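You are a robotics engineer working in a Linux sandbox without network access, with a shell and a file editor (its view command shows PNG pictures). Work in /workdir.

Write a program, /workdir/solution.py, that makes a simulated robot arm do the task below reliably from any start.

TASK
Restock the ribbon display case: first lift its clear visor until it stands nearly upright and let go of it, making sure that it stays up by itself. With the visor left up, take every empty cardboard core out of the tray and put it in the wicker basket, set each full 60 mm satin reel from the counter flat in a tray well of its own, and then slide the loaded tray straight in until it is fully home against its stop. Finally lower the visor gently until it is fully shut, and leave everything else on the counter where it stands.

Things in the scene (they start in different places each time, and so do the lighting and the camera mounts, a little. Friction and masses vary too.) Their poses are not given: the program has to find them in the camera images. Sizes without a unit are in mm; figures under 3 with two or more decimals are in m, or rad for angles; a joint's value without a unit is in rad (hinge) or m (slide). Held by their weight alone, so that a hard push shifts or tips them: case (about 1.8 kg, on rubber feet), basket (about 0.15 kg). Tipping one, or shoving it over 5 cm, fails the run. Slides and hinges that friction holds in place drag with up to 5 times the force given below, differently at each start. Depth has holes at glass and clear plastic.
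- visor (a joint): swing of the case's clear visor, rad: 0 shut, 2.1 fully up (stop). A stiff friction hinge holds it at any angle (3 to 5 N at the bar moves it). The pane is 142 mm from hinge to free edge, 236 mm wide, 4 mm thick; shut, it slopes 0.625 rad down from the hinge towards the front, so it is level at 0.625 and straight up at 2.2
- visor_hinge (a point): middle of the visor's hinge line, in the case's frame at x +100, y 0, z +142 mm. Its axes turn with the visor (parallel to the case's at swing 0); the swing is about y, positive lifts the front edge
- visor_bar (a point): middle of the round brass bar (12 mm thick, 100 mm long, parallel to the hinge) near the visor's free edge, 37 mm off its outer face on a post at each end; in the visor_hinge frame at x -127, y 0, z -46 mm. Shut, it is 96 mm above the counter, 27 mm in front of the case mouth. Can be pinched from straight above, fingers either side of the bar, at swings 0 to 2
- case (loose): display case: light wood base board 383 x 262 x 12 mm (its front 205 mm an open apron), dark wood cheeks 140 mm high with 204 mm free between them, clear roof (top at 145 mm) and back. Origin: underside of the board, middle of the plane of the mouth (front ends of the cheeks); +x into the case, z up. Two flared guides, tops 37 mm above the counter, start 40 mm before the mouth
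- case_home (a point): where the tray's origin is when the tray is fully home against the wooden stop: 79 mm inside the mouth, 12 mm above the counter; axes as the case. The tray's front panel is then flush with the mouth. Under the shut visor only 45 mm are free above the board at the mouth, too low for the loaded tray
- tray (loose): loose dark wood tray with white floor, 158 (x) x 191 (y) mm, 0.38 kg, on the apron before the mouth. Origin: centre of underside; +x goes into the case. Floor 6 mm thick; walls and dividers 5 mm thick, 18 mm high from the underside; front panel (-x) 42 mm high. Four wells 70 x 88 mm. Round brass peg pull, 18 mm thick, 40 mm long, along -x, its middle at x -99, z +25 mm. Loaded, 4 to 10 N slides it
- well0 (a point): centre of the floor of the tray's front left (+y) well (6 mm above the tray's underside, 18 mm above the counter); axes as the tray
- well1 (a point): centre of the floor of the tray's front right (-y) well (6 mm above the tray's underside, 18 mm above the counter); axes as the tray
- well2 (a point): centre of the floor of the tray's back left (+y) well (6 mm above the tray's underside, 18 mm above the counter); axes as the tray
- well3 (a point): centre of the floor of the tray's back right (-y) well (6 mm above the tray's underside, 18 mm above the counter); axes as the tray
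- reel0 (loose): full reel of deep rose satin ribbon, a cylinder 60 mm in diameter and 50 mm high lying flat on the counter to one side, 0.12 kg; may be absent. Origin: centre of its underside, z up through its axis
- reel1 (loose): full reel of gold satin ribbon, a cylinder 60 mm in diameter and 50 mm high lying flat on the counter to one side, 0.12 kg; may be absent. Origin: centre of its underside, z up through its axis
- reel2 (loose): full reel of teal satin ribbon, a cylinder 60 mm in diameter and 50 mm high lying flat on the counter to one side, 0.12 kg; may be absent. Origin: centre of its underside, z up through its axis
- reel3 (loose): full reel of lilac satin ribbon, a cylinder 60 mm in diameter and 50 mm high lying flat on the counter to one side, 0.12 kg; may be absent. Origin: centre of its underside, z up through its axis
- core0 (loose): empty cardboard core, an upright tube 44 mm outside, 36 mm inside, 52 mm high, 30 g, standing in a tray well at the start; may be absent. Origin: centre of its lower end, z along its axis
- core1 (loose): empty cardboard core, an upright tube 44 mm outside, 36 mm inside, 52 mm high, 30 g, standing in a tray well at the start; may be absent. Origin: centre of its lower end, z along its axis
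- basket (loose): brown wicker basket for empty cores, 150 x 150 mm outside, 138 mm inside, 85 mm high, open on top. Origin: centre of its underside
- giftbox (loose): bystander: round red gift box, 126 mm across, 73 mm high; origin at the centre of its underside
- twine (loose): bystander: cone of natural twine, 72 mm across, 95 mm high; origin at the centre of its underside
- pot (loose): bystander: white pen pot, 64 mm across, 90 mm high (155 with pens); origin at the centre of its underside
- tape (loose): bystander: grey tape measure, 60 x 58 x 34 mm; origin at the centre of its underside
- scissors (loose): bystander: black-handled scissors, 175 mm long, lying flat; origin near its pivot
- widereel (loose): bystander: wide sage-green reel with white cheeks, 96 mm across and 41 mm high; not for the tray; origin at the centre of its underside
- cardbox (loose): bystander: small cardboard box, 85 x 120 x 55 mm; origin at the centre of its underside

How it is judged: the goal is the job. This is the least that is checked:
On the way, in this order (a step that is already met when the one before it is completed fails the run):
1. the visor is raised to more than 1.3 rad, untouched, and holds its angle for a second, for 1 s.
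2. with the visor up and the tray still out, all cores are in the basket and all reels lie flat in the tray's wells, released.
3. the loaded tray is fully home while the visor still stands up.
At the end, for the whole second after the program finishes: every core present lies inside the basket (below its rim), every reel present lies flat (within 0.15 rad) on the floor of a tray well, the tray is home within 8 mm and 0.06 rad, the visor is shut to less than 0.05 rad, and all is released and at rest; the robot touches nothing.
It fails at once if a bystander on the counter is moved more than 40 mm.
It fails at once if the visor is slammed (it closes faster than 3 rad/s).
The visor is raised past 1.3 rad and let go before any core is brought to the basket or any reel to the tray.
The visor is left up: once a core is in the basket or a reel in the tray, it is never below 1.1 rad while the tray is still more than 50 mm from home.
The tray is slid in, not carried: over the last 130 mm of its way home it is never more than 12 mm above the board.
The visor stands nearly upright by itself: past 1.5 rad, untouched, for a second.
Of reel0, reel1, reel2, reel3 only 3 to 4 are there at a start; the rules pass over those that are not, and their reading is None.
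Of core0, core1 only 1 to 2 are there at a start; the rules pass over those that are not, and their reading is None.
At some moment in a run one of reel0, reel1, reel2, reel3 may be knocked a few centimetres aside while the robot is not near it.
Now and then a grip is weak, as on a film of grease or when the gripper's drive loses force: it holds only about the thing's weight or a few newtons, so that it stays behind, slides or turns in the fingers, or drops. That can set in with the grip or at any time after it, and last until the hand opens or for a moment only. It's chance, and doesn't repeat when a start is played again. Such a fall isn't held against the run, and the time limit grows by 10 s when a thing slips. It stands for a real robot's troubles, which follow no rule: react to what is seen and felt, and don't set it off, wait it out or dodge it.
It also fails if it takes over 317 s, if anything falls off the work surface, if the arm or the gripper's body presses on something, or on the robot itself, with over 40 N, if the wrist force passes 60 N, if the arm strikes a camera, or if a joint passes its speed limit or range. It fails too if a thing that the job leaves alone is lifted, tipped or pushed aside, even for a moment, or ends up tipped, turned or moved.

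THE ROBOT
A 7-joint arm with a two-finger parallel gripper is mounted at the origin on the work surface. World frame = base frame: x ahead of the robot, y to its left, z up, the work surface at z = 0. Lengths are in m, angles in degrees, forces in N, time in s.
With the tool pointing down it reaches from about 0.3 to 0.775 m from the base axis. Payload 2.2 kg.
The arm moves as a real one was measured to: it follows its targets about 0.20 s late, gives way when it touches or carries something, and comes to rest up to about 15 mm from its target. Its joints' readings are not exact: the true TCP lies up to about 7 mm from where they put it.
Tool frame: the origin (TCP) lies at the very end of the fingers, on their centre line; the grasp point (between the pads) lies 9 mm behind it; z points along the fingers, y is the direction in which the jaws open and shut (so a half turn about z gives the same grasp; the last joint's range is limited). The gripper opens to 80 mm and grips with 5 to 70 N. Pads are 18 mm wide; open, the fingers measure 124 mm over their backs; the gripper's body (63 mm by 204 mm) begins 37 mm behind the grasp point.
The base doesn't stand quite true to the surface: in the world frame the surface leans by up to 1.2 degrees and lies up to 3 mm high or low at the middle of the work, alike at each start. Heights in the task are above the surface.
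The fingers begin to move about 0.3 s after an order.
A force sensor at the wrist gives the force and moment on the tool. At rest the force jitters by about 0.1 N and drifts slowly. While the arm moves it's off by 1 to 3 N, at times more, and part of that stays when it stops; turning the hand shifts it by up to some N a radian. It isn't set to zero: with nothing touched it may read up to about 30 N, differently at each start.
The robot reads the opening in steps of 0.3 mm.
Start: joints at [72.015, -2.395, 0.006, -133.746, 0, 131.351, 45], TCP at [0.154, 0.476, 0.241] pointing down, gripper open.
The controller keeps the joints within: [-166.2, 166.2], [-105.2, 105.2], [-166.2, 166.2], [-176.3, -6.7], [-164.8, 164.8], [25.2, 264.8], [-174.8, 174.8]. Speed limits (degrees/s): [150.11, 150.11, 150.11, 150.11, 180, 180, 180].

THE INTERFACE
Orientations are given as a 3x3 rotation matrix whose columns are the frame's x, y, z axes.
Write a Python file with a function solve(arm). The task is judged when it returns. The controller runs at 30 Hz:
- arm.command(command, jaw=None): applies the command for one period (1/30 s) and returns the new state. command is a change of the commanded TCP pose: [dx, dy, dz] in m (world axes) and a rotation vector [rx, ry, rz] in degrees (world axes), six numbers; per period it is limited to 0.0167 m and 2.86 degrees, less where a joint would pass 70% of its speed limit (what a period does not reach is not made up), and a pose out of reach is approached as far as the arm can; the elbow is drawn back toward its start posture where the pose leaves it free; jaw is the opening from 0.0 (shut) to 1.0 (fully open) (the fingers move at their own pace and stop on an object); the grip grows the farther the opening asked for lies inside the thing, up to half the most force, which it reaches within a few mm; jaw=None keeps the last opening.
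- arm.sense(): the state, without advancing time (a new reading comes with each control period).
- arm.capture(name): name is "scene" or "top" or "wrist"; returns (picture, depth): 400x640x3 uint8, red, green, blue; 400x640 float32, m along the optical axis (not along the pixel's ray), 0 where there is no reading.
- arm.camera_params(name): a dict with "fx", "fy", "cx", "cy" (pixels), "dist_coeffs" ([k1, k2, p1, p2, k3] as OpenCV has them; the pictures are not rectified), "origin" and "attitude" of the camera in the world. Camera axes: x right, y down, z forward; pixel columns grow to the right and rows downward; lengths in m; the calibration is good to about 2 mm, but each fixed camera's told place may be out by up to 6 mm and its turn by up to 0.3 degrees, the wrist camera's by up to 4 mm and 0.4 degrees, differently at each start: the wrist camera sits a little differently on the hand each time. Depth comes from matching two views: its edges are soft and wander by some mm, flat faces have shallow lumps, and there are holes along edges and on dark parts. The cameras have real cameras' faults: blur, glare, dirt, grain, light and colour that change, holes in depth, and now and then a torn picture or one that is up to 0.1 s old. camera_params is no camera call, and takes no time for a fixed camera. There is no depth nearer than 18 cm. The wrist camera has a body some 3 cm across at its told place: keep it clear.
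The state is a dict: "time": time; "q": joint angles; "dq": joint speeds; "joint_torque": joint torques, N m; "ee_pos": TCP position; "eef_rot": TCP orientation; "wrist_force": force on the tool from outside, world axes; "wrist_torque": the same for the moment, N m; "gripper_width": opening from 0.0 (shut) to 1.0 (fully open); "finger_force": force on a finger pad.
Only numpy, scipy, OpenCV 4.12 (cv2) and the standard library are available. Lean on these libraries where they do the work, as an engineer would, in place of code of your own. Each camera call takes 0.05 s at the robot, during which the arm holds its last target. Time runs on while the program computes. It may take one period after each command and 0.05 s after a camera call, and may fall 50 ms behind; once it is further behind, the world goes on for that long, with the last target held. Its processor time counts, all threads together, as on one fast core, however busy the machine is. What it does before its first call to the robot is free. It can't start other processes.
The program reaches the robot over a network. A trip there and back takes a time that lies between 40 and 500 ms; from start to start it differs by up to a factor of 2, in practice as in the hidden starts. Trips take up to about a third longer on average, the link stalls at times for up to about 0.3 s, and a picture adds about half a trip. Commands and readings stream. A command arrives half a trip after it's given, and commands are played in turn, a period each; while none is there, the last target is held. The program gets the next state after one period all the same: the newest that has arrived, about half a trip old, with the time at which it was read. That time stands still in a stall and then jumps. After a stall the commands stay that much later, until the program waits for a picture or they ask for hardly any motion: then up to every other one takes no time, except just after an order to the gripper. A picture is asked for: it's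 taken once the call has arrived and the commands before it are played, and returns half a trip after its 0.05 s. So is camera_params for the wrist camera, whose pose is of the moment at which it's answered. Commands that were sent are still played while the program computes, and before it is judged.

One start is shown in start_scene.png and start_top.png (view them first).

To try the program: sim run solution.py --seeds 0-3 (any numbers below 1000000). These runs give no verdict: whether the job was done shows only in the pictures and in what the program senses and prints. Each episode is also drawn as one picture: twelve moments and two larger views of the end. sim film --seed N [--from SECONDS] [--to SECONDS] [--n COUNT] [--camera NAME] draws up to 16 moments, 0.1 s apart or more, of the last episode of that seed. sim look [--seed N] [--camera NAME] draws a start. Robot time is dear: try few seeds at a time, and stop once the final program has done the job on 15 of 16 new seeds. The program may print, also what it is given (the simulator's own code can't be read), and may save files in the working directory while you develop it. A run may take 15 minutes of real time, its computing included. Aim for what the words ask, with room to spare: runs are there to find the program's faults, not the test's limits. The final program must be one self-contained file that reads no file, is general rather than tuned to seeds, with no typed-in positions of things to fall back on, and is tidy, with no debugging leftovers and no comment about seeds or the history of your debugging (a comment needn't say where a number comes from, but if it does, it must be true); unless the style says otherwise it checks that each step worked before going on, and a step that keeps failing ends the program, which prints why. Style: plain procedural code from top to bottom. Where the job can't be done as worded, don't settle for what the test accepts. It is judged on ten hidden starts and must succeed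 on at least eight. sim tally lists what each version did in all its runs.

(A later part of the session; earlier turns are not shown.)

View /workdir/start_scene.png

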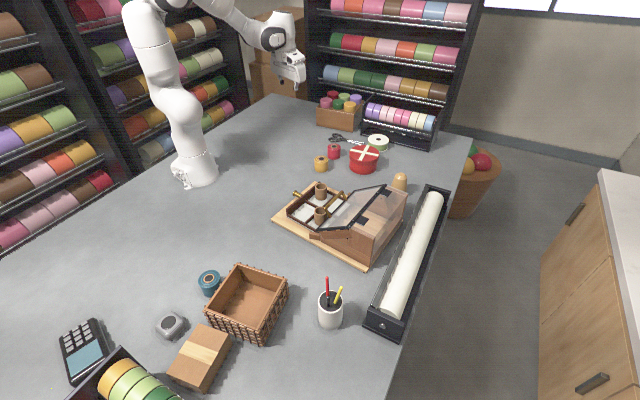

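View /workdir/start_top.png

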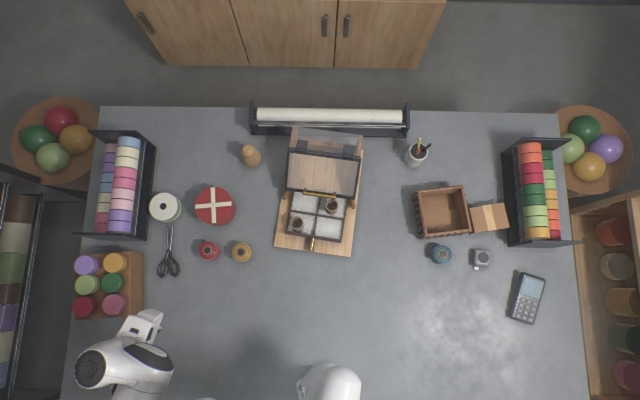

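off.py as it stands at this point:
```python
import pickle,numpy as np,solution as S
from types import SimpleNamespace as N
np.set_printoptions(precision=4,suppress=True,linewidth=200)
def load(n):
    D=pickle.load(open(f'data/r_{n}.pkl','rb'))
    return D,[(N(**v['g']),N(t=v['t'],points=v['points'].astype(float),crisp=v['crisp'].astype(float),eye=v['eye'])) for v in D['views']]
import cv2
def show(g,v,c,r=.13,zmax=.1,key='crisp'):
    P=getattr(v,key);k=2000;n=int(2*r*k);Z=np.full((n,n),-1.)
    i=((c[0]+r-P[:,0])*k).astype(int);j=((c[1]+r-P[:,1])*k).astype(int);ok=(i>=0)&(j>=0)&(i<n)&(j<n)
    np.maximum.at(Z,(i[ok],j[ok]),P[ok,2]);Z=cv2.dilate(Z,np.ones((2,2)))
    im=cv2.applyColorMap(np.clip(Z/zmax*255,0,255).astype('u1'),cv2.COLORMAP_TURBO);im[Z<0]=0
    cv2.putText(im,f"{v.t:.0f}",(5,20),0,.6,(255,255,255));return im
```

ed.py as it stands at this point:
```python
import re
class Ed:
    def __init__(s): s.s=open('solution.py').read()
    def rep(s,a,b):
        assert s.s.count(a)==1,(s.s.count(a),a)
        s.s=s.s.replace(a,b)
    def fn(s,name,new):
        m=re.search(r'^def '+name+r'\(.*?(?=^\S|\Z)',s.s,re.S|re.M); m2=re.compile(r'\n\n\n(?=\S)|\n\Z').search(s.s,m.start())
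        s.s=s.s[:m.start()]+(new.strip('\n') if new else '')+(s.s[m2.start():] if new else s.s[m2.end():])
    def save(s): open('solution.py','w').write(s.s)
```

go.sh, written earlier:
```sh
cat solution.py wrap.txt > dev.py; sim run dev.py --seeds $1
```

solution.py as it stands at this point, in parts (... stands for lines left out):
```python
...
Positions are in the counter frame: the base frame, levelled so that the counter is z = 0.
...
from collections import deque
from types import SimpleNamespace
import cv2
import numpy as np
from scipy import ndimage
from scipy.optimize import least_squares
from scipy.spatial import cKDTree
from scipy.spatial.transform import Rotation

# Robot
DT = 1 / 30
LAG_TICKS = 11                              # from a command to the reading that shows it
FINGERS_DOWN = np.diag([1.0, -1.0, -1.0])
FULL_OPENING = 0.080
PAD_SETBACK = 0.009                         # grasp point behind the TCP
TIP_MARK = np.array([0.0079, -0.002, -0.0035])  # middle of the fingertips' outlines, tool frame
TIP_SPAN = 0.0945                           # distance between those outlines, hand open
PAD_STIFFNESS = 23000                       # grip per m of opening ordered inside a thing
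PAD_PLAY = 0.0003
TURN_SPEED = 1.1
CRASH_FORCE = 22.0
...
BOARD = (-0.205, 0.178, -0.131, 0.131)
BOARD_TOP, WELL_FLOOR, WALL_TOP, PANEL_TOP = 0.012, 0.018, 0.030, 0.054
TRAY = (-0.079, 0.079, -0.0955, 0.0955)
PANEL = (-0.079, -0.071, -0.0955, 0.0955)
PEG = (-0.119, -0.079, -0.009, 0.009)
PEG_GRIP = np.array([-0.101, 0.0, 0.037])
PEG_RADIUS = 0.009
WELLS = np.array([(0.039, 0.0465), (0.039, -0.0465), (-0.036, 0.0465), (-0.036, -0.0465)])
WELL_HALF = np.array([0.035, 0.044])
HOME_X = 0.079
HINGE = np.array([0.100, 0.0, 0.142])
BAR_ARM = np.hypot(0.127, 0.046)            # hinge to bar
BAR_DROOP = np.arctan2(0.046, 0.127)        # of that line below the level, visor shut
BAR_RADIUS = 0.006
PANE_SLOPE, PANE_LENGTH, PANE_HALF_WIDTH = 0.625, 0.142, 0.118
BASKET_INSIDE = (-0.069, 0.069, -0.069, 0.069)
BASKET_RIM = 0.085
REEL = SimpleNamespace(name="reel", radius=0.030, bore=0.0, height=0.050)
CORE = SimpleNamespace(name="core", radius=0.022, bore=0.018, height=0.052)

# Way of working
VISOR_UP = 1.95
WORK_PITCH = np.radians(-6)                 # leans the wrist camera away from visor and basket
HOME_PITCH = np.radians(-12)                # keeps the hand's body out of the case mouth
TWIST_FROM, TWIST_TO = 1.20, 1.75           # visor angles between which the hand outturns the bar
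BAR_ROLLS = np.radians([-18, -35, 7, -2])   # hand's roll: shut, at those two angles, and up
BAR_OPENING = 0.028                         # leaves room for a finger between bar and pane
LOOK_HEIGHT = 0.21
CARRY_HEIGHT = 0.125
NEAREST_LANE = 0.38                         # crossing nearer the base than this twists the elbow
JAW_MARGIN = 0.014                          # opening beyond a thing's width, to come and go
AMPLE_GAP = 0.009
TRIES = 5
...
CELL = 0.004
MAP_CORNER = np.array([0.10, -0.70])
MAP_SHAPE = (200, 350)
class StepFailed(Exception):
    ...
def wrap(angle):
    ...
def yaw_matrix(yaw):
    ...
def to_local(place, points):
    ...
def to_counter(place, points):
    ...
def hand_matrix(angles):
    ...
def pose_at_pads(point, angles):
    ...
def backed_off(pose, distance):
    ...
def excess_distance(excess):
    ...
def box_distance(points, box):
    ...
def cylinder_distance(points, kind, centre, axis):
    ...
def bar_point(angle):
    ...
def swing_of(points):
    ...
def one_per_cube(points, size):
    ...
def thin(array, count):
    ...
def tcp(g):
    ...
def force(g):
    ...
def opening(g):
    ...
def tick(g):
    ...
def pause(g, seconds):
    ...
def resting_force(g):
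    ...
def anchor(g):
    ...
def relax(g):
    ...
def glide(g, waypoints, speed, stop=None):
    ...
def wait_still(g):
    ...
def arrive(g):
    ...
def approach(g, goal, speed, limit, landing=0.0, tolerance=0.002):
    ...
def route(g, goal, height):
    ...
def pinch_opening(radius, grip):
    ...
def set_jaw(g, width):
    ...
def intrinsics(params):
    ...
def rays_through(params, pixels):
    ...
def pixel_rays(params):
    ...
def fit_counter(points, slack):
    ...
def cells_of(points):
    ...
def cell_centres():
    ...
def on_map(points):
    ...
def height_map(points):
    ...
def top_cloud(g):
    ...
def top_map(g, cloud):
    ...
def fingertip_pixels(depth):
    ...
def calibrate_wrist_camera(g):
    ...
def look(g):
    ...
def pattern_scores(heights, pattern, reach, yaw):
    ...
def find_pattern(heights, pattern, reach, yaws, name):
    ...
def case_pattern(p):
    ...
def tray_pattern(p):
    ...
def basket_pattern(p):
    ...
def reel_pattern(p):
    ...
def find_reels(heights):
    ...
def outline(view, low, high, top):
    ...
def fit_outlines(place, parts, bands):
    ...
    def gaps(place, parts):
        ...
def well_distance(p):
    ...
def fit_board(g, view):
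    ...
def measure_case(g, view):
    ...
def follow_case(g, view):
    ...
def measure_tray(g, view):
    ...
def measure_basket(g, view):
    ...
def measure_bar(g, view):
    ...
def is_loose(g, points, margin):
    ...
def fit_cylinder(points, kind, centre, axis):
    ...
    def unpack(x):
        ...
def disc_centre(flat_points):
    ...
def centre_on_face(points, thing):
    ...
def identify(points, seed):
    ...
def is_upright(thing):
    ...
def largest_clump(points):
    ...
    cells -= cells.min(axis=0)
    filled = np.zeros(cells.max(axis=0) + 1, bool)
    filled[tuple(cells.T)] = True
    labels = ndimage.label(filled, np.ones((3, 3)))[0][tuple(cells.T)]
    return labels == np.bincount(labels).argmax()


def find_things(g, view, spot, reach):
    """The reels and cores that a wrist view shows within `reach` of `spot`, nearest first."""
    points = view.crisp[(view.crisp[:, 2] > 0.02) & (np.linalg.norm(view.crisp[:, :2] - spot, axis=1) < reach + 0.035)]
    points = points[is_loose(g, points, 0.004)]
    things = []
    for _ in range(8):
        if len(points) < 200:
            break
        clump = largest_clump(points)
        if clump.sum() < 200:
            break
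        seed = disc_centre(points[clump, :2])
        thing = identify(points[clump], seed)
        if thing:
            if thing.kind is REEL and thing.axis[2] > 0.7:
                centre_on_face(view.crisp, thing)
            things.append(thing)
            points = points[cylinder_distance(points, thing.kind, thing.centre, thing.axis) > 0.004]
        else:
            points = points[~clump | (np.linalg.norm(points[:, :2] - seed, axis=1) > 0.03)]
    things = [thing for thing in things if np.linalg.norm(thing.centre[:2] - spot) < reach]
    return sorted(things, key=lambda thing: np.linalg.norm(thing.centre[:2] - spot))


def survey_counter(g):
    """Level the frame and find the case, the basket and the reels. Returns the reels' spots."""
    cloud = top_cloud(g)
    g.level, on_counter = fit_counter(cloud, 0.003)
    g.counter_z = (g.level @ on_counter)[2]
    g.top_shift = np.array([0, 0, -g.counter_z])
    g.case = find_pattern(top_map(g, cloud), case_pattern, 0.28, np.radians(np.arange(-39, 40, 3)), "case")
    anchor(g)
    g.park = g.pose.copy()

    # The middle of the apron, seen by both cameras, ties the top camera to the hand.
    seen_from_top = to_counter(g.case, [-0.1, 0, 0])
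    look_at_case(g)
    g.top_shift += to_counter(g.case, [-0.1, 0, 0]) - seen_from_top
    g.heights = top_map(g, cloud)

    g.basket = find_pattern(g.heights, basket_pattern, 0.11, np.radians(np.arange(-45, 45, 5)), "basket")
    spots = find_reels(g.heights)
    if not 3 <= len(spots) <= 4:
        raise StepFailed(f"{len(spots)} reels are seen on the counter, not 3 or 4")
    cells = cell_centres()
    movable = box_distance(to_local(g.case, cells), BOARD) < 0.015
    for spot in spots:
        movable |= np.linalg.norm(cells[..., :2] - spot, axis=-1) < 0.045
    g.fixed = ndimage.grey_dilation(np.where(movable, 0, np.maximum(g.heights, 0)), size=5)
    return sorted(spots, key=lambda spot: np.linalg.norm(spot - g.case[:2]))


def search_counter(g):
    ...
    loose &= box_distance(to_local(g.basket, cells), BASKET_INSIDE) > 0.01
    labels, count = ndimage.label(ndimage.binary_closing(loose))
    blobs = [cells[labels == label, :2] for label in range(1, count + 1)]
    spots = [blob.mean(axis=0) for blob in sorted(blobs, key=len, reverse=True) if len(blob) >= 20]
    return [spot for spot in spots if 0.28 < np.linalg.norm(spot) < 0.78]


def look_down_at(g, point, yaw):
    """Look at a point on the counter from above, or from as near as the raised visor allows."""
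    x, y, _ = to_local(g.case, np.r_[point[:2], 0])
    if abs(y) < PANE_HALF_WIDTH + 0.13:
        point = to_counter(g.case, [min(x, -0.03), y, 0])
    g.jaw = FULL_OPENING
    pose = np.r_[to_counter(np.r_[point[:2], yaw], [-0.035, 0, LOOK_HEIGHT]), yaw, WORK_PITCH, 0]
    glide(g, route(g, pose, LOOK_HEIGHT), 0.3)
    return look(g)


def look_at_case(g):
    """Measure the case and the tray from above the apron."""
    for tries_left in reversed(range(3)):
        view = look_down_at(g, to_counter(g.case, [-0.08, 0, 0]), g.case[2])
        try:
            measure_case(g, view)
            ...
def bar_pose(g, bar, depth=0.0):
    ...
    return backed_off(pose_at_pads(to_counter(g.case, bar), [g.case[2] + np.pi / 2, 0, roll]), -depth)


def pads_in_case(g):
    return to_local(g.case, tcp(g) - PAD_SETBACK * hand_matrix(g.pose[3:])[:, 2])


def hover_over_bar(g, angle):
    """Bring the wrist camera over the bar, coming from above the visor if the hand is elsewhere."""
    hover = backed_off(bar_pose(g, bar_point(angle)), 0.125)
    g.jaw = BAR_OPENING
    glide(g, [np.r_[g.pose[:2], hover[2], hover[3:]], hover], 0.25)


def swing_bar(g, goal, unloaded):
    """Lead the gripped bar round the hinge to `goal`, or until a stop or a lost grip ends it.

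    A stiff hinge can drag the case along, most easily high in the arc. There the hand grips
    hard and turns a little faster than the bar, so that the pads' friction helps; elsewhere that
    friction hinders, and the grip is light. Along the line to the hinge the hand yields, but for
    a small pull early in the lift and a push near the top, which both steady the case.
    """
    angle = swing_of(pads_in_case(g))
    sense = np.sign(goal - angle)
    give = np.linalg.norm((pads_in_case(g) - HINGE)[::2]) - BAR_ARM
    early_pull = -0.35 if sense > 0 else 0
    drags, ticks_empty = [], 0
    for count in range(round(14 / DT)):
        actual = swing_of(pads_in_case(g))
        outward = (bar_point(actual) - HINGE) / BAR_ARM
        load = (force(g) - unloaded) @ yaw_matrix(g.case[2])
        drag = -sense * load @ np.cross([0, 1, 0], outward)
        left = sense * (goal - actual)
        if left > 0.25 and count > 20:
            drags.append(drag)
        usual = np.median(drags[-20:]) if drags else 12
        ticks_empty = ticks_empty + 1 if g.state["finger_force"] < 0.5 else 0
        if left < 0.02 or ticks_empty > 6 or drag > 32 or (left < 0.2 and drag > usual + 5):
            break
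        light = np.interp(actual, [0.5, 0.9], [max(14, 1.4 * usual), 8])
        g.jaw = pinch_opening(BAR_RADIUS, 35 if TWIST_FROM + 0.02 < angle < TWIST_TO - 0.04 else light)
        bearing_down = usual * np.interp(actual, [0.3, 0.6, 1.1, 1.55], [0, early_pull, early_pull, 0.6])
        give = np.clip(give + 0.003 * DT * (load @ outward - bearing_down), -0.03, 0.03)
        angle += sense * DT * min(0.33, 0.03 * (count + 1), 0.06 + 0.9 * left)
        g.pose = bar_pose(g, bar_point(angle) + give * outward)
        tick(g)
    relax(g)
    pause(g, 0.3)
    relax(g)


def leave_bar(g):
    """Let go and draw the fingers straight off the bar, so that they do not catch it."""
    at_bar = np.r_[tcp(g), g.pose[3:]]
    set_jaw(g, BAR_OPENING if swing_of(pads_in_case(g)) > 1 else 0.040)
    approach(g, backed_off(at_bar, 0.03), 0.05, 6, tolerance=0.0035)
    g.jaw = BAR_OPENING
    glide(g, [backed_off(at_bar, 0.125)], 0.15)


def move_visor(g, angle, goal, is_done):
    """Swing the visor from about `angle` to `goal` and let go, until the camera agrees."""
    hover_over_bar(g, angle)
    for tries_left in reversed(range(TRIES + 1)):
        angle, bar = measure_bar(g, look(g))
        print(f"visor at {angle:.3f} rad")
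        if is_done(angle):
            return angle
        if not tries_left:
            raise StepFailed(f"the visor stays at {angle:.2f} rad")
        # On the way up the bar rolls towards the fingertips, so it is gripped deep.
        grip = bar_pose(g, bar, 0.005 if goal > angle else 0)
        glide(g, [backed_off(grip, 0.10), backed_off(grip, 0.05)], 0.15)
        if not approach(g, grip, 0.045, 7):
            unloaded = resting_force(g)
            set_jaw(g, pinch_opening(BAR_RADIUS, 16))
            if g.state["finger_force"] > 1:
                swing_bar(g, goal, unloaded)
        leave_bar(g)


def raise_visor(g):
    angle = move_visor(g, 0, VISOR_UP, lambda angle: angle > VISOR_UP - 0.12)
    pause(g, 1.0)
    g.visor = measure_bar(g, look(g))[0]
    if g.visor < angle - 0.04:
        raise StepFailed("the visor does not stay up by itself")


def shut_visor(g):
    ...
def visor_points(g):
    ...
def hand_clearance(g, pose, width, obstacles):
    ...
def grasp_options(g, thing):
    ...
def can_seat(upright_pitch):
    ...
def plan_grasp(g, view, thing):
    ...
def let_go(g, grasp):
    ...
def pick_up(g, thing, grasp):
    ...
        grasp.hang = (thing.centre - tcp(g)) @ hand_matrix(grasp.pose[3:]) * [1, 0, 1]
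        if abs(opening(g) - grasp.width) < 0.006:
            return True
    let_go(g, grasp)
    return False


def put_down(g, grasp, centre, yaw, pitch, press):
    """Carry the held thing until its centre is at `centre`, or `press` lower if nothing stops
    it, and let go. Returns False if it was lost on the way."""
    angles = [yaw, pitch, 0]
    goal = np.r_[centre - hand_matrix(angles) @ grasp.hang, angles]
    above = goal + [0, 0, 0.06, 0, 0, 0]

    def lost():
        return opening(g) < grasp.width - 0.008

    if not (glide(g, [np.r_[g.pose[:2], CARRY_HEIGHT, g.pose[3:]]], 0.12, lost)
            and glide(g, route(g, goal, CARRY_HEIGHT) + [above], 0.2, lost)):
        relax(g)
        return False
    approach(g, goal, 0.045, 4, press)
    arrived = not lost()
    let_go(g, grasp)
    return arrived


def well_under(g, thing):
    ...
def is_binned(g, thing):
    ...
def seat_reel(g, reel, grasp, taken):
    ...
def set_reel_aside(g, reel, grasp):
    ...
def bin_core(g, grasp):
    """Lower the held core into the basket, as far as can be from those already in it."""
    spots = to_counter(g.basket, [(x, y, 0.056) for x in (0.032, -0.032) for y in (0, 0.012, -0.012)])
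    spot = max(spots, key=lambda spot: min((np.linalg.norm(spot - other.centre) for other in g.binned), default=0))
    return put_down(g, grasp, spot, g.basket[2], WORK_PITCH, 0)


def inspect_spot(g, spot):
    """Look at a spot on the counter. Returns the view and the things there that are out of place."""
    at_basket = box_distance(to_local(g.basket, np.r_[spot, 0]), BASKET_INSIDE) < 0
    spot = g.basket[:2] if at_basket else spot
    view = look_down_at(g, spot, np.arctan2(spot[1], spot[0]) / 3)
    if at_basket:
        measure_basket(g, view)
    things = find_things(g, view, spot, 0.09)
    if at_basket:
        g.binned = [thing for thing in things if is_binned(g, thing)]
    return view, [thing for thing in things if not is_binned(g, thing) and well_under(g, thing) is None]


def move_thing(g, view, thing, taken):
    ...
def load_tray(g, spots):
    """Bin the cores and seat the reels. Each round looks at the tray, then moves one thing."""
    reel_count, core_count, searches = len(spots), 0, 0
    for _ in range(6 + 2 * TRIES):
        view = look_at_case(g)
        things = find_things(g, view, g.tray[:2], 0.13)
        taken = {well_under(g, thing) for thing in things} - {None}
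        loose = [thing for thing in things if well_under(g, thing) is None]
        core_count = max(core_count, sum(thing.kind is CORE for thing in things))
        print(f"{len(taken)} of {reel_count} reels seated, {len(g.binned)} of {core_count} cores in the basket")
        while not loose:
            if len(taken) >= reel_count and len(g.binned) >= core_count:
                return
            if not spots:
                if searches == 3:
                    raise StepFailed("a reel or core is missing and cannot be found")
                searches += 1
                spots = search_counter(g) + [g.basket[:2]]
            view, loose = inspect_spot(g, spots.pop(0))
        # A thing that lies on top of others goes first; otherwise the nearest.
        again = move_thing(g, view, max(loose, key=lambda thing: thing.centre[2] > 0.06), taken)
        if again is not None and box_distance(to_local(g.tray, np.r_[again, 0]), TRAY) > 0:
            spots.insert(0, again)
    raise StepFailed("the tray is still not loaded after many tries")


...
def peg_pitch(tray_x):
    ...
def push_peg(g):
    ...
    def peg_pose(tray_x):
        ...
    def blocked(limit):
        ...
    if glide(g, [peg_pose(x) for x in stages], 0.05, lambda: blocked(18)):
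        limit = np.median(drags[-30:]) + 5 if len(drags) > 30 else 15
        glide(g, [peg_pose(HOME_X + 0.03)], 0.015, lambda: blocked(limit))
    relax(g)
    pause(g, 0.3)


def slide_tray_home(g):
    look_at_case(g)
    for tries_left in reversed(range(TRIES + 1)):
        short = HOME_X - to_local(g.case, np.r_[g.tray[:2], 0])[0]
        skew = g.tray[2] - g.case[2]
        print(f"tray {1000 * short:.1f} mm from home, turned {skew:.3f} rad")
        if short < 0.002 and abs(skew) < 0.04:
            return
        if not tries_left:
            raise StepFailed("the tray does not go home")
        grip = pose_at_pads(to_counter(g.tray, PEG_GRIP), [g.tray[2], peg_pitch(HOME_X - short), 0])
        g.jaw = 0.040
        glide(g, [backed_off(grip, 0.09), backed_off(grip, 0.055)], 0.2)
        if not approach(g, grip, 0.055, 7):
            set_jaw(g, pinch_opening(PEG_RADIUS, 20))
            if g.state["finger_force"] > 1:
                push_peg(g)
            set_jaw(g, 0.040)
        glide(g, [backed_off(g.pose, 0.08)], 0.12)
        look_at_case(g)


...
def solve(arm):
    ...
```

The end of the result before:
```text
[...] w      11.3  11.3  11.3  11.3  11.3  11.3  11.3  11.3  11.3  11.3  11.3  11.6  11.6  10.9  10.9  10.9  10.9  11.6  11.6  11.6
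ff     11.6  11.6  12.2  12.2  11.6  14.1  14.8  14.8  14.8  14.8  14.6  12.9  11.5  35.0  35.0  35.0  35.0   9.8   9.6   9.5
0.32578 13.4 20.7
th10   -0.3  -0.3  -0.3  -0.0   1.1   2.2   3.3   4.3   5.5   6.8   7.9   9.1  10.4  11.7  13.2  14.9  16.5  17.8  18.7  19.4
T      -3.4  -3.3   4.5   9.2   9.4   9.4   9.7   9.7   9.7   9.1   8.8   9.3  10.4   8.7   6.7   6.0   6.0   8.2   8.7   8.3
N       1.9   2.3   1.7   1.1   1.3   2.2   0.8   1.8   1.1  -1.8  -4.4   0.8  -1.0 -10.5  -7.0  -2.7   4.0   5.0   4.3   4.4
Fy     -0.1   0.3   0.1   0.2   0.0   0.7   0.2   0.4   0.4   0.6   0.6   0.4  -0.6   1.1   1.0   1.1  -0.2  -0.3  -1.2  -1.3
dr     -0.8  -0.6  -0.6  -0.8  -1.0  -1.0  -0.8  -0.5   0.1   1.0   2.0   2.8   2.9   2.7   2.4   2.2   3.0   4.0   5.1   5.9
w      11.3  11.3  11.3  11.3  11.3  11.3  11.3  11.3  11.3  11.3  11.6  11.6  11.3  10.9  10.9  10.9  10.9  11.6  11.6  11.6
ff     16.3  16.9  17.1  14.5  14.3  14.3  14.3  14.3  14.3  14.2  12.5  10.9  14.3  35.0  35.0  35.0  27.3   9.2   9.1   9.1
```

```bash
cd /workdir; python3 - <<'E'
import pickle,numpy as np
np.set_printoptions(precision=1,suppress=True,linewidth=200,floatmode='fixed')
for n in ['0.34784','0.32578']:
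    D=pickle.load(open(f'data/r_{n}.pkl','rb'));L=D['log'];a,b=[e[1:] for e in D['ev'] if e[0]=='approach'][0]
    for r in L[(L[:,0]>a)&(L[:,0]<b+.8)][::4]: print(f"{r[0]:.2f}",(r[1:4]+r[15:18])*1e3,r[7:10]*1e3)
    print()
E
```

```text
10.07 [585.7  26.3 130.4] [572.6  25.9 143.6]
10.19 [585.7  26.3 130.4] [576.5  25.9 132.1]
10.33 [585.7  26.3 130.4] [579.4  25.8 127.7]
10.46 [585.7  26.3 130.4] [580.9  26.0 128.5]
10.60 [585.7  26.3 130.4] [581.7  26.1 129.1]
10.72 [585.7  26.3 130.4] [581.7  26.1 129.2]
10.87 [589.0  26.5 129.1] [581.7  26.2 129.1]
10.99 [591.7  26.6 125.1] [581.7  26.2 129.1]
11.02 [593.3  26.7 120.7] [581.8  26.2 129.2]
11.26 [596.1  26.8 116.7] [584.8  26.5 127.9]
11.40 [597.7  27.0 111.0] [585.8  26.4 125.7]
11.53 [599.6  27.1 105.3] [586.6  26.5 123.7]
11.67 [602.1  27.2  99.8] [588.1  26.7 120.1]
11.79 [604.0  27.3  94.1] [589.8  26.8 115.8]
11.93 [605.5  27.4  89.2] [591.7  26.9 110.2]
12.07 [607.0  27.5  85.5] [593.8  27.0 103.9]
12.19 [608.1  27.5  82.7] [595.9  27.1  98.7]
12.32 [608.4  27.7  80.4] [597.8  27.2  93.2]
12.46 [608.9  27.7  79.1] [599.5  27.3  88.5]
12.59 [608.7  27.7  79.5] [601.1  27.4  85.0]
12.73 [608.5  27.7  79.6] [602.3  27.5  82.2]
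12.86 [608.5  27.7  79.6] [602.9  27.6  80.4]
13.00 [608.5  27.7  79.6] [603.4  27.6  79.6]
13.13 [608.5  27.7  79.6] [603.6  27.6  79.7]
13.26 [608.5  27.7  79.6] [603.7  27.6  79.8]
13.40 [608.5  27.7  79.6] [603.7  27.6  79.8]

9.69 [602.6  21.3 130.4] [591.2  20.6 133.1]
9.82 [602.6  21.3 130.4] [594.6  20.3 125.1]
9.96 [602.6  21.3 130.4] [596.9  20.4 123.7]
10.09 [602.6  21.3 130.4] [598.2  20.5 124.8]
10.22 [602.6  21.3 130.4] [598.5  20.5 125.1]
10.36 [602.6  21.3 130.4] [598.5  20.5 125.1]
10.49 [607.7  21.8 130.5] [598.5  20.5 125.1]
10.62 [608.5  21.8 128.5] [599.8  20.6 126.0]
10.76 [608.1  21.5 122.5] [602.3  20.9 126.8]
10.89 [612.1  21.5 117.5] [602.9  20.8 124.5]
11.03 [616.1  21.4 112.5] [602.9  20.8 119.6]
11.15 [616.9  21.0 107.2] [605.1  21.0 114.7]
11.29 [618.1  20.7 102.2] [608.6  21.0 109.3]
11.43 [620.7  20.6  98.9] [610.3  20.7 103.6]
11.56 [622.0  20.5  96.1] [611.8  20.3  98.5]
11.69 [621.7  20.3  93.4] [614.0  20.1  95.0]
11.82 [622.3  20.3  91.4] [615.6  20.1  92.2]
11.96 [623.6  20.1  89.9] [616.0  20.1  89.6]
12.09 [623.5  19.9  88.8] [616.6  20.1  87.6]
12.22 [623.0  19.8  88.0] [617.6  20.0  86.3]
12.36 [623.5  19.9  87.7] [617.8  19.9  85.1]
12.49 [623.8  19.7  87.4] [617.8  19.9  84.3]
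12.62 [623.8  19.7  87.4] [618.0  19.9  83.9]
12.76 [623.8  19.7  87.4] [618.4  19.8  83.8]
12.89 [623.8  19.7  87.4] [618.5  19.8  83.8]
13.03 [623.8  19.7  87.4] [618.5  19.8  83.8]
13.16 [623.8  19.7  87.4] [618.5  19.7  83.8]
```

```bash
cd /workdir; cat > cl.py <<'E'
from off import *
import sys
for n in sys.argv[1:]:
    D,V=load(n);L=D['log'];sw=[e for e in D['ev'] if e[0]=='swing_bar']
    g=[g for g,v in V if hasattr(g,'visor')][1];t0=[v.t for g,v in V if hasattr(g,'visor')][0]
    t1=min([e[1] for e in sw if e[1]>t0]+[1e3])-7
    rise=g.visor-.625;u=np.array([-np.cos(rise),0,np.sin(rise)]);nn=np.array([np.sin(rise),0,np.cos(rise)]);B=np.c_[u,[0,1,0],nn]
    best=(1,0);bb=(1,0);rim=(1,0);low=(1,0)
    cor=np.array([(x,y,z) for x in(-.032,.032) for y in np.linspace(-.102,.102,9) for z in(-.046,-.11)])
    for r in L[(L[:,0]>t0-4)&(L[:,0]<t1)]:
        R=S.hand_matrix(r[4:7]);cam=r[7:10]+R@g.eye
        f=lambda P:S.box_distance((S.to_local(g.case,P)-S.HINGE)@B,(0,.142,-.118,.118,-.004,.004))
        best=min(best,(f(cam)-.015,r[0]));bb=min(bb,(f(r[7:10]+cor@R.T).min(),r[0]))
        if r[25]>20 and .04<r[13]<.047 and abs(S.box_distance(S.to_local(g.basket,r[7:10]),S.BASKET_INSIDE)-.004)<.024: rim=min(rim,(r[9]-.026-.085,r[0]))
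    print(n,'cam-pane',np.array(best),'body-pane',np.array(bb),'core-rim',np.array(rim),'|q3|',abs(L[:,20]).max().round(),'|q5|',abs(L[:,22]).max().round(),'q6',L[:,23].max().round(),'q4',L[:,21].max().round(),'q7',abs(L[:,24]).max().round())
E
python3 cl.py 0.31706 0.35298 0.31253 0.32638
```

```text
0.31706 cam-pane [ 0.0299 57.5083] body-pane [ 0.0791 57.5083] core-rim [ 0.0061 39.025 ] |q3| 24.0 |q5| 12.0 q6 171.0 q4 -26.0 q7 112.0
0.35298 cam-pane [ 0.0272 37.5083] body-pane [ 0.0802 37.5083] core-rim [ 0.0047 39.8   ] |q3| 23.0 |q5| 11.0 q6 184.0 q4 -29.0 q7 92.0
0.31253 cam-pane [  0.0327 121.3417] body-pane [ 0.0902 63.8417] core-rim [ 0.0048 38.7083] |q3| 22.0 |q5| 15.0 q6 173.0 q4 -29.0 q7 98.0
0.32638 cam-pane [ 0.0311 60.7167] body-pane [ 0.0875 60.7167] core-rim [1 0] |q3| 29.0 |q5| 47.0 q6 180.0 q4 -29.0 q7 82.0
```

```bash
cd /workdir; python3 - <<'E'
from ed import Ed
import re
e=Ed()
e.rep("LAG_TICKS = 11 ","LAG_TICKS = 14 ")
e.rep("[-18, -35, 7, -2]","[-18, -35, 7, -6]")
e.rep("early_pull = -0.35","early_pull = -0.28")
e.rep("[0.3, 0.6, 1.1, 1.55]","[0.3, 0.6, 1.0, 1.55]")
e.fn('hover_over_bar','''
def hover_pose(g, angle):
    """A pose from which the wrist camera sees the bar, leaning back to stay well within reach."""
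    return backed_off(pose_at_pads(to_counter(g.case, bar_point(angle)), [g.case[2] + np.pi / 2, 0, BAR_ROLLS[0]]), 0.125)
''')
e.rep('''    hover_over_bar(g, angle)
''','''    hover = hover_pose(g, angle)
    g.jaw = BAR_OPENING
    glide(g, [np.r_[g.pose[:2], hover[2:]], hover], 0.25)
''')
e.rep("glide(g, [backed_off(grip, 0.10), backed_off(grip, 0.05)], 0.15)","glide(g, [backed_off(grip, 0.055)], 0.12)")
e.rep('''    at_bar = np.r_[tcp(g), g.pose[3:]]
    set_jaw(g, BAR_OPENING if swing_of(pads_in_case(g)) > 1 else 0.040)''','''    at_bar, angle = np.r_[tcp(g), g.pose[3:]], swing_of(pads_in_case(g))
    set_jaw(g, BAR_OPENING if angle > 1 else 0.040)''')
e.rep("glide(g, [backed_off(at_bar, 0.125)], 0.15)","glide(g, [backed_off(at_bar, 0.05), hover_pose(g, angle)], 0.15)")
e.fn('look_at_case','''
def look_and_measure(g, measure):
    """Return what `measure(g, view)` gives, taking another picture if one will not do."""
    for _ in range(2):
        try:
            return measure(g, look(g))
        except StepFailed:
            pause(g, 0.2)
    return measure(g, look(g))


def measure_case_and_tray(g, view):
    measure_case(g, view)
    measure_tray(g, view)
    return view


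def look_at_case(g):
    """Measure the case and the tray from above the apron. Returns the view."""
    move_over(g, to_counter(g.case, [-0.08, 0, 0]), g.case[2])
    return look_and_measure(g, measure_case_and_tray)
''')
e.rep('''def look_down_at(g, point, yaw):
    """Look at a point on the counter from above, or from as near as the raised visor allows."""''','''def move_over(g, point, yaw):
    """Bring the wrist camera over a point on the counter, or as near as the raised visor allows."""''')
e.rep('''LOOK_HEIGHT), 0.3)
    return look(g)''','''LOOK_HEIGHT), 0.3)''')
e.rep('''    view = look_down_at(g, spot, np.arctan2(spot[1], spot[0]) / 3)
''','''    move_over(g, spot, np.arctan2(spot[1], spot[0]) / 3)
    view = look_and_measure(g, lambda g, view: view)
''')
e.rep("angle, bar = measure_bar(g, look(g))","angle, bar = look_and_measure(g, measure_bar)")
e.rep("g.visor = measure_bar(g, look(g))[0]","g.visor = look_and_measure(g, measure_bar)[0]")
e.rep("def put_down(g, grasp, centre, yaw, pitch, press):","def put_down(g, grasp, centre, yaw, pitch, press, height=CARRY_HEIGHT):")
e.rep("route(g, goal, CARRY_HEIGHT) + [above]","route(g, goal, height) + [above]")
e.rep("g.basket[2], WORK_PITCH, 0)","g.basket[2], WORK_PITCH, 0, BASKET_RIM + 0.065)")
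e.rep('''def slide_tray_home(g):
    look_at_case(g)
''','''def slide_tray_home(g):
    look_at_case(g)
''')
e.save()
E
time sh go.sh 10-17 > o.txt; grep -v -e plan_grasp -e 'reels seated' -e measure_ba -e 'approach  ' -e 'find_things'  o.txt | awk '/measure_tray/{c++; l=$0; if(c>2) next} /^seed/{c=0} /mm from home/{print l} {print}' | cut -c1-200; python3 cl.py $(grep -oP 'r_\K0\.\d+' o.txt)
```

```text
seed 10: ran (169.72 s, 4.32 s of it while the program computed)
  peaks (forces smoothed over 0.04 s; joint_speed as a share of its limit): {'wrist_N': 16.31, 'joint_speed': 0.45}
  printed:
    [   6.0]    measure_tray case [ 645.8  -24.5 -151.7] tray-in-case [-79.   -8.3] 63 z 10.
    [   9.3] visor at 0.003 rad
    [  14.7]    gripped [ 1.5 -0.1  0.6] 11.3 16
    [  21.8]    swing_bar [109.   -0.8 274.4]
    [  27.9] visor at 1.888 rad
    [  32.9]    measure_tray case [ 646.7  -24.1 -147.7] tray-in-case [-79.8  -9. ] 58 z 10.
    [  38.1]    gripped [0.2 0.  0.8] 43.1 35
    [  56.9]    gripped [ 0.2 -0.7  0.7] 43.1 35
    [  79.2]    gripped [0.5 0.3 0.9] 58.8 35
    [  86.2]    approach contact [ 0.7 -0.1  1. ] 3.3s
    [  98.6]    gripped [-1.   1.9  0.2] 58.8 35
    [ 105.7]    approach contact [0.  0.3 3.6] 2.9s
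    [ 118.2]    gripped [1.1 0.  1.3] 58.8 35
    [ 124.9]    approach contact [ 0.7 -0.1  1.7] 2.7s
    [ 130.3]    measure_tray case [ 646.6  -23.9 -147. ] tray-in-case [-79.5  -8.8] 59 z 10.
    [ 130.3] tray 158.5 mm from home, turned 0.059 rad
    [ 136.2]    gripped [ 0.5 -0.8  1. ] 17.4 21
    [ 145.8]    measure_tray case [ 646.3  -23.8 -146.6] tray-in-case [81.9 -0.5] -2 z 10.
    [ 145.8] tray -2.9 mm from home, turned -0.002 rad
    [ 149.7] visor at 2.078 rad
    [ 155.0]    gripped [ 1.9 -0.1  0.6] 11.3 16
    [ 162.5]    swing_bar [-7.5  1.8 91.5]
    [ 168.3] visor at 0.001 rad
    [ 168.3] done
    /workdir/data/r_0.35290.pkl
seed 11: ran (170.27 s, 3.85 s of it while the program computed)
  peaks (forces smoothed over 0.04 s; joint_speed as a share of its limit): {'wrist_N': 17.85, 'joint_speed': 0.41}
  printed:
    [   5.4]    measure_tray case [ 616.6   -4.2 -194.9] tray-in-case [-82.8  10.2] -66 z 11.9
    [   8.8] visor at 0.005 rad
    [  14.0]    gripped [ 1.5 -0.2  2. ] 11.3 16
    [  21.1]    swing_bar [109.2  -1.9 275.4]
    [  26.8] visor at 2.200 rad
    [  31.5]    measure_tray case [ 616.    -4.9 -197.1] tray-in-case [-82.3  10.3] -64 z 11.8
    [  36.9]    gripped [ 0.2 -0.4  0.9] 43.1 35
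    [  59.7]    gripped [ 2.2 -2.5  0.8] 58.8 33
    [  67.0]    approach contact [1.4 0.1 0.6] 3.5s
    [  78.8]    gripped [-0.6 -1.3  0.2] 58.8 35
    [  85.8]    approach contact [ 1.2 -0.4  1.9] 3.2s
    [  98.4]    gripped [2.7 1.4 1.2] 58.8 35
    [ 119.1]    gripped [ 2.1 -1.5  1.1] 58.8 35
    [ 125.9]    approach contact [ 0.  -0.3  1.6] 2.8s
    [ 131.3]    measure_tray case [ 616.4   -3.4 -189.6] tray-in-case [-82.5  10.3] -72 z 12.
    [ 131.3] tray 161.5 mm from home, turned -0.072 rad
    [ 137.2]    gripped [-0.2  0.4  0.5] 17.4 22
    [ 146.7]    measure_tray case [ 616.4   -3.4 -194.4] tray-in-case [81.2 -1.1] -0 z 12.
    [ 146.7] tray -2.2 mm from home, turned -0.000 rad
    [ 150.8] visor at 1.863 rad
    [ 156.3]    gripped [ 0.9 -0.   0.3] 11.3 16
    [ 163.1]    swing_bar [-38.3   2.3  88.2]
    [ 168.9] visor at 0.001 rad
    [ 168.9] done
    /workdir/data/r_0.32306.pkl
seed 12: ran (146.48 s, 5.06 s of it while the program computed)
  peaks (forces smoothed over 0.04 s; joint_speed as a share of its limit): {'wrist_N': 13.51, 'joint_speed': 0.43}
  printed:
    [   5.7]    measure_tray case [623.3  22.8  72.5] tray-in-case [-80.1  -2.4] -35 z 7.9
    [   9.0] visor at 0.002 rad
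    [  14.2]    gripped [1.1 0.3 1.8] 11.3 16
    [  21.3]    swing_bar [109.7  -0.5 274.4]
    [  27.1] visor at 1.970 rad
    [  32.6]    measure_tray case [623.6  22.   71. ] tray-in-case [-80.1  -2.3] -35 z 8.
    [  41.2]    approach contact [-0.1  0.3  1.7] 5.9s
    [  42.7] the grip on a core missed
    [  50.9]    gripped [ 0.3 -0.1  0.5] 43.1 35
    [  74.2]    gripped [ 1.  -0.3  0.6] 58.8 35
    [  81.0]    approach contact [0.1 0.2 0.7] 2.8s
    [  93.4]    gripped [ 1.3 -0.8  0.8] 58.8 35
    [ 100.6]    approach contact [0.9 0.3 2.7] 2.8s
    [ 113.8]    gripped [ 0.1 -0.5  0.6] 58.8 35
    [ 120.5]    approach contact [0.1 0.2 0.5] 2.8s
    [ 125.4]    measure_tray case [623.6  22.8  71.3] tray-in-case [-79.5  -2.2] -40 z 8.
    [ 125.4] tray 158.5 mm from home, turned -0.040 rad
    [ 130.6]    gripped [-0.8 -0.9  0.6] 17.4 21
    [ 140.0]    measure_tray case [623.5  22.8  70.5] tray-in-case [81.5 -4.7] -3 z 8.
    [ 140.0] tray -2.5 mm from home, turned -0.003 rad
    [ 145.2] stopped: the visor's bar cannot be seen
    /workdir/data/r_0.33544.pkl
seed 13: ran (198.68 s, 4.53 s of it while the program computed)
  peaks (forces smoothed over 0.04 s; joint_speed as a share of its limit): {'wrist_N': 18.86, 'joint_speed': 0.42}
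  printed:
    [   5.8]    measure_tray case [ 644.9   21.1 -108.6] tray-in-case [-83.2  10.5] -90 z 8.5
    [   9.4] visor at 0.005 rad
    [  14.6]    gripped [1.1 0.1 1.1] 11.3 16
    [  21.5]    swing_bar [106.5  -1.7 273.8]
    [  27.3] visor at 1.843 rad
    [  32.0]    measure_tray case [ 645.3   20.7 -112.8] tray-in-case [-83.6  10.5] -89 z 8.5
    [  37.3]    gripped [ 0.4 -0.8  1. ] 43.4 11
    [  38.1] a core slipped from the fingers
    [  45.5]    gripped [0.3 0.2 0.6] 43.1 35
    [  65.0]    gripped [ 0.5 -0.9  1.1] 43.1 35
    [  87.5]    gripped [-1.4  2.4  0.2] 58.8 35
    [  94.3]    approach contact [-0.2  0.2  1.7] 3.0s
    [ 106.2]    gripped [1.1 1.  1.1] 58.8 35
    [ 113.5]    approach contact [ 0.8 -0.3  1.4] 3.2s
    [ 126.2]    gripped [ 1.1 -0.6  0.5] 58.8 35
    [ 133.3]    approach contact [ 0.4 -1.   1.1] 2.8s
    [ 146.3]    gripped [-1.5 -2.   0.3] 58.8 35
    [ 153.4]    approach contact [ 0.1 -0.5  1.5] 2.8s
    [ 158.4]    measure_tray case [ 644.8   21.1 -110. ] tray-in-case [-82.9  10.5] -91 z 8.5
    [ 158.4] tray 161.9 mm from home, turned -0.091 rad
    [ 164.3]    gripped [ 0.8 -0.7  0.3] 17.4 22
    [ 174.0]    measure_tray case [ 645.    21.5 -107.9] tray-in-case [80.6 -3.2] -6 z 8.5
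    [ 174.0] tray -1.6 mm from home, turned -0.006 rad
    [ 178.4] visor at 1.961 rad
    [ 184.1]    gripped [1.8 0.2 0.9] 11.3 16
    [ 191.3]    swing_bar [-25.1   2.5  90.2]
    [ 197.3] visor at 0.004 rad
    [ 197.3] done
    /workdir/data/r_0.35033.pkl
seed 14: ran (168.92 s, 4.22 s of it while the program computed)
  peaks (forces smoothed over 0.04 s; joint_speed as a share of its limit): {'wrist_N': 19.76, 'joint_speed': 0.44}
  printed:
    [   5.7]    measure_tray case [642.3 -14.8 105.6] tray-in-case [-78.7   1. ] 38 z 10.5
    [   9.1] visor at 0.001 rad
    [  14.2]    gripped [1.4 0.2 2.1] 11.3 16
    [  21.3]    swing_bar [107.4  -1.3 274.7]
    [  27.1] visor at 2.085 rad
    [  31.9]    measure_tray case [642.5 -15.8 104.2] tray-in-case [-78.7   1.2] 38 z 10.6
    [  37.1]    gripped [ 0.2 -0.1  0.4] 43.1 35
    [  59.5]    gripped [ 0.2 -0.3  0.4] 58.8 35
    [  66.7]    approach contact [0.8 0.2 2.1] 3.2s
    [  78.6]    gripped [-1.3  1.7  0.6] 58.8 35
    [  85.4]    approach contact [-0.4  0.3  9.7] 2.4s
    [  98.2]    gripped [-1.2 -1.6  0.2] 58.8 35
    [ 105.0]    approach contact [0.3 1.2 2.2] 2.8s
    [ 118.0]    gripped [ 1.2 -0.9  0.6] 58.8 35
    [ 125.1]    approach contact [-0.2  0.2  1.3] 2.8s
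    [ 130.0]    measure_tray case [642.4 -14.5 107.7] tray-in-case [-78.7   1. ] 37 z 10.6
    [ 130.0] tray 157.7 mm from home, turned 0.037 rad
    [ 135.6]    gripped [ 0.4 -0.6  1.1] 17.4 21
    [ 145.1]    measure_tray case [642.5 -14.8 104.7] tray-in-case [80.2 -2.2] 4 z 10.6
    [ 145.1] tray -1.2 mm from home, turned 0.004 rad
    [ 149.1] visor at 1.951 rad
    [ 154.6]    gripped [2.1 0.2 0.9] 11.3 17
    [ 161.9]    swing_bar [-23.3   1.4  88.7]
    [ 167.6] visor at -0.000 rad
    [ 167.6] done
    /workdir/data/r_0.34707.pkl
seed 15: ran (218.97 s, 4.41 s of it while the program computed)
  peaks (forces smoothed over 0.04 s; joint_speed as a share of its limit): {'wrist_N': 18.11, 'joint_speed': 0.44}
  printed:
    [   5.4]    measure_tray case [ 626.2  -20.3 -110.8] tray-in-case [-81.3  -1.2] 23 z 11.1
    [   9.2] visor at 0.003 rad
    [  14.3]    gripped [ 1.7 -0.1  2.1] 11.3 16
    [  21.4]    swing_bar [106.6  -0.3 273.1]
    [  27.3] visor at 1.771 rad
    [  33.7]    gripped [ 2.2 -0.1  0.4] 11.3 16
    [  35.6]    swing_bar [105.5   1.4 266.2]
    [  41.5] visor at 1.834 rad
    [  46.2]    measure_tray case [ 650.9  -22.4 -111.4] tray-in-case [-81.1  -0.9] 25 z 11.4
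    [  51.2]    gripped [ 0.2 -0.3  1.4] 43.1 35
    [  70.2]    gripped [0.3 0.5 1.3] 43.1 35
    [  71.1] a core slipped from the fingers
    [  78.8]    gripped [ 0.4 -0.1  1.1] 42. 35
    [ 101.8]    gripped [-0.  -0.7  0.5] 58.8 35
    [ 108.8]    approach contact [ 1.  -0.1  1.6] 3.2s
    [ 120.6]    gripped [-0.3  0.8  0.4] 58.8 35
    [ 127.4]    approach contact [ 0.2 -0.2  3.6] 2.7s
    [ 139.4]    gripped [ 0.4 -0.9  0.6] 58.8 35
    [ 146.4]    approach contact [-0.2 -0.2  1.3] 2.9s
    [ 158.9]    gripped [0.2 0.8 0.5] 58.8 35
    [ 166.0]    approach contact [ 0.6 -0.5  3.3] 2.8s
    [ 173.8]    search_counter []
    [ 180.6]    measure_tray case [ 650.6  -22.2 -107.9] tray-in-case [-80.8  -1.2] 23 z 11.3
    [ 180.6] tray 159.8 mm from home, turned 0.023 rad
    [ 185.9]    gripped [-0.7  0.   0.8] 17.4 21
    [ 194.8]    measure_tray case [ 650.7  -22.1 -109.9] tray-in-case [81.5 -0.1] 1 z 11.4
    [ 194.8] tray -2.5 mm from home, turned 0.001 rad
    [ 199.1] visor at 1.924 rad
    [ 204.8]    gripped [ 2.1 -0.4  1.9] 11.3 16
    [ 211.9]    swing_bar [-23.1   1.2  90.1]
    [ 217.6] visor at 0.003 rad
    [ 217.6] done
    /workdir/data/r_0.32344.pkl
seed 16: ran (70.08 s, 1.54 s of it while the program computed)
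  peaks (forces smoothed over 0.04 s; joint_speed as a share of its limit): {'wrist_N': 12.3, 'joint_speed': 0.65}
  printed:
    [   5.6]    measure_tray case [ 622.7   21.7 -152.9] tray-in-case [-79.    5.4] -10 z 10.2
    [   8.9] visor at 0.004 rad
    [  14.1]    gripped [ 0.9 -1.   0.8] 11.3 16
    [  21.2]    swing_bar [108.7  -3.  273.5]
    [  27.3] visor at 1.875 rad
    [  32.5]    measure_tray case [ 243.1   82.2 -156.4] tray-in-case [304.7   2. ] -8 z 10.5
    [  45.9]    gripped [-0.6 -1.4 -0.1] 58.8 35
    [  51.7]    approach contact [ 1.7 -0.8 54.2] 1.4s
    [  68.7] stopped: the hand cannot reach [0.13 0.1  0.21]
    /workdir/data/r_0.32689.pkl
seed 17: ran (56.02 s, 2.12 s of it while the program computed)
  peaks (forces smoothed over 0.04 s; joint_speed as a share of its limit): {'wrist_N': 13.17, 'joint_speed': 0.63}
  printed:
    [   6.3]    measure_tray case [641.8 -27.9 -74.3] tray-in-case [-81.9  -2.8] 18 z 11.3
    [   9.7] visor at 0.002 rad
    [  15.1]    gripped [1.8 0.1 1.7] 11.3 16
    [  22.2]    swing_bar [108.5  -0.5 274.4]
    [  28.2] visor at 2.141 rad
    [  33.1]    measure_tray case [352.8  -7.  -84.5] tray-in-case [222.4  -2.1] 28 z 11.1
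    [  41.7]    gripped [ 0.6 -0.2  0.6] 58.8 35
    [  47.0]    approach contact [ 4.3  1.  53.5] 1.0s
    [  54.6] stopped: the case's board cannot be measured
    /workdir/data/r_0.35382.pkl
seed 10 drawn, picture: /workdir/pics/film_47_10.png
seed 11 drawn, picture: /workdir/pics/film_47_11.png
seed 12 drawn, picture: /workdir/pics/film_47_12.png
seed 13 drawn, picture: /workdir/pics/film_47_13.png
seed 14 drawn, picture: /workdir/pics/film_47_14.png
seed 15 drawn, picture: /workdir/pics/film_47_15.png
seed 16 drawn, picture: /workdir/pics/film_47_16.png
seed 17 drawn, picture: /workdir/pics/film_47_17.png
8 run
0.35290 cam-pane [  0.0173 144.0083] body-pane [ 0.0738 39.4333] core-rim [ 0.036  60.2083] |q3| 21.0 |q5| 28.0 q6 181.0 q4 -64.0 q7 94.0
0.32306 cam-pane [  0.0312 144.5333] body-pane [  0.0852 144.7   ] core-rim [ 0.0394 40.1167] |q3| 28.0 |q5| 28.0 q6 185.0 q4 -60.0 q7 111.0
0.33544 cam-pane [  0.036 137.875] body-pane [  0.0869 138.0833] core-rim [ 0.0369 54.2667] |q3| 22.0 |q5| 17.0 q6 175.0 q4 -74.0 q7 94.0
0.35033 cam-pane [  0.0153 172.3083] body-pane [ 0.0612 46.8833] core-rim [ 0.0362 48.6833] |q3| 24.0 |q5| 17.0 q6 173.0 q4 -59.0 q7 112.0
0.34707 cam-pane [  0.0284 143.075 ] body-pane [  0.0853 143.1083] core-rim [ 0.0374 40.0167] |q3| 23.0 |q5| 12.0 q6 173.0 q4 -59.0 q7 89.0
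0.32344 cam-pane [ 0.0075 80.0667] body-pane [ 0.0582 80.0667] core-rim [ 0.0377 54.1667] |q3| 22.0 |q5| 11.0 q6 174.0 q4 -41.0 q7 102.0
0.32689 cam-pane [ 0.0085 49.225 ] body-pane [-0.0038 48.925 ] core-rim [1 0] |q3| 61.0 |q5| 60.0 q6 173.0 q4 -74.0 q7 82.0
0.35382 cam-pane [-0.0031 50.5833] body-pane [-0.0039 44.8833] core-rim [1 0] |q3| 62.0 |q5| 66.0 q6 173.0 q4 -65.0 q7 53.0

real	9m57.080s
user	0m0.046s
sys	0m0.019s
```

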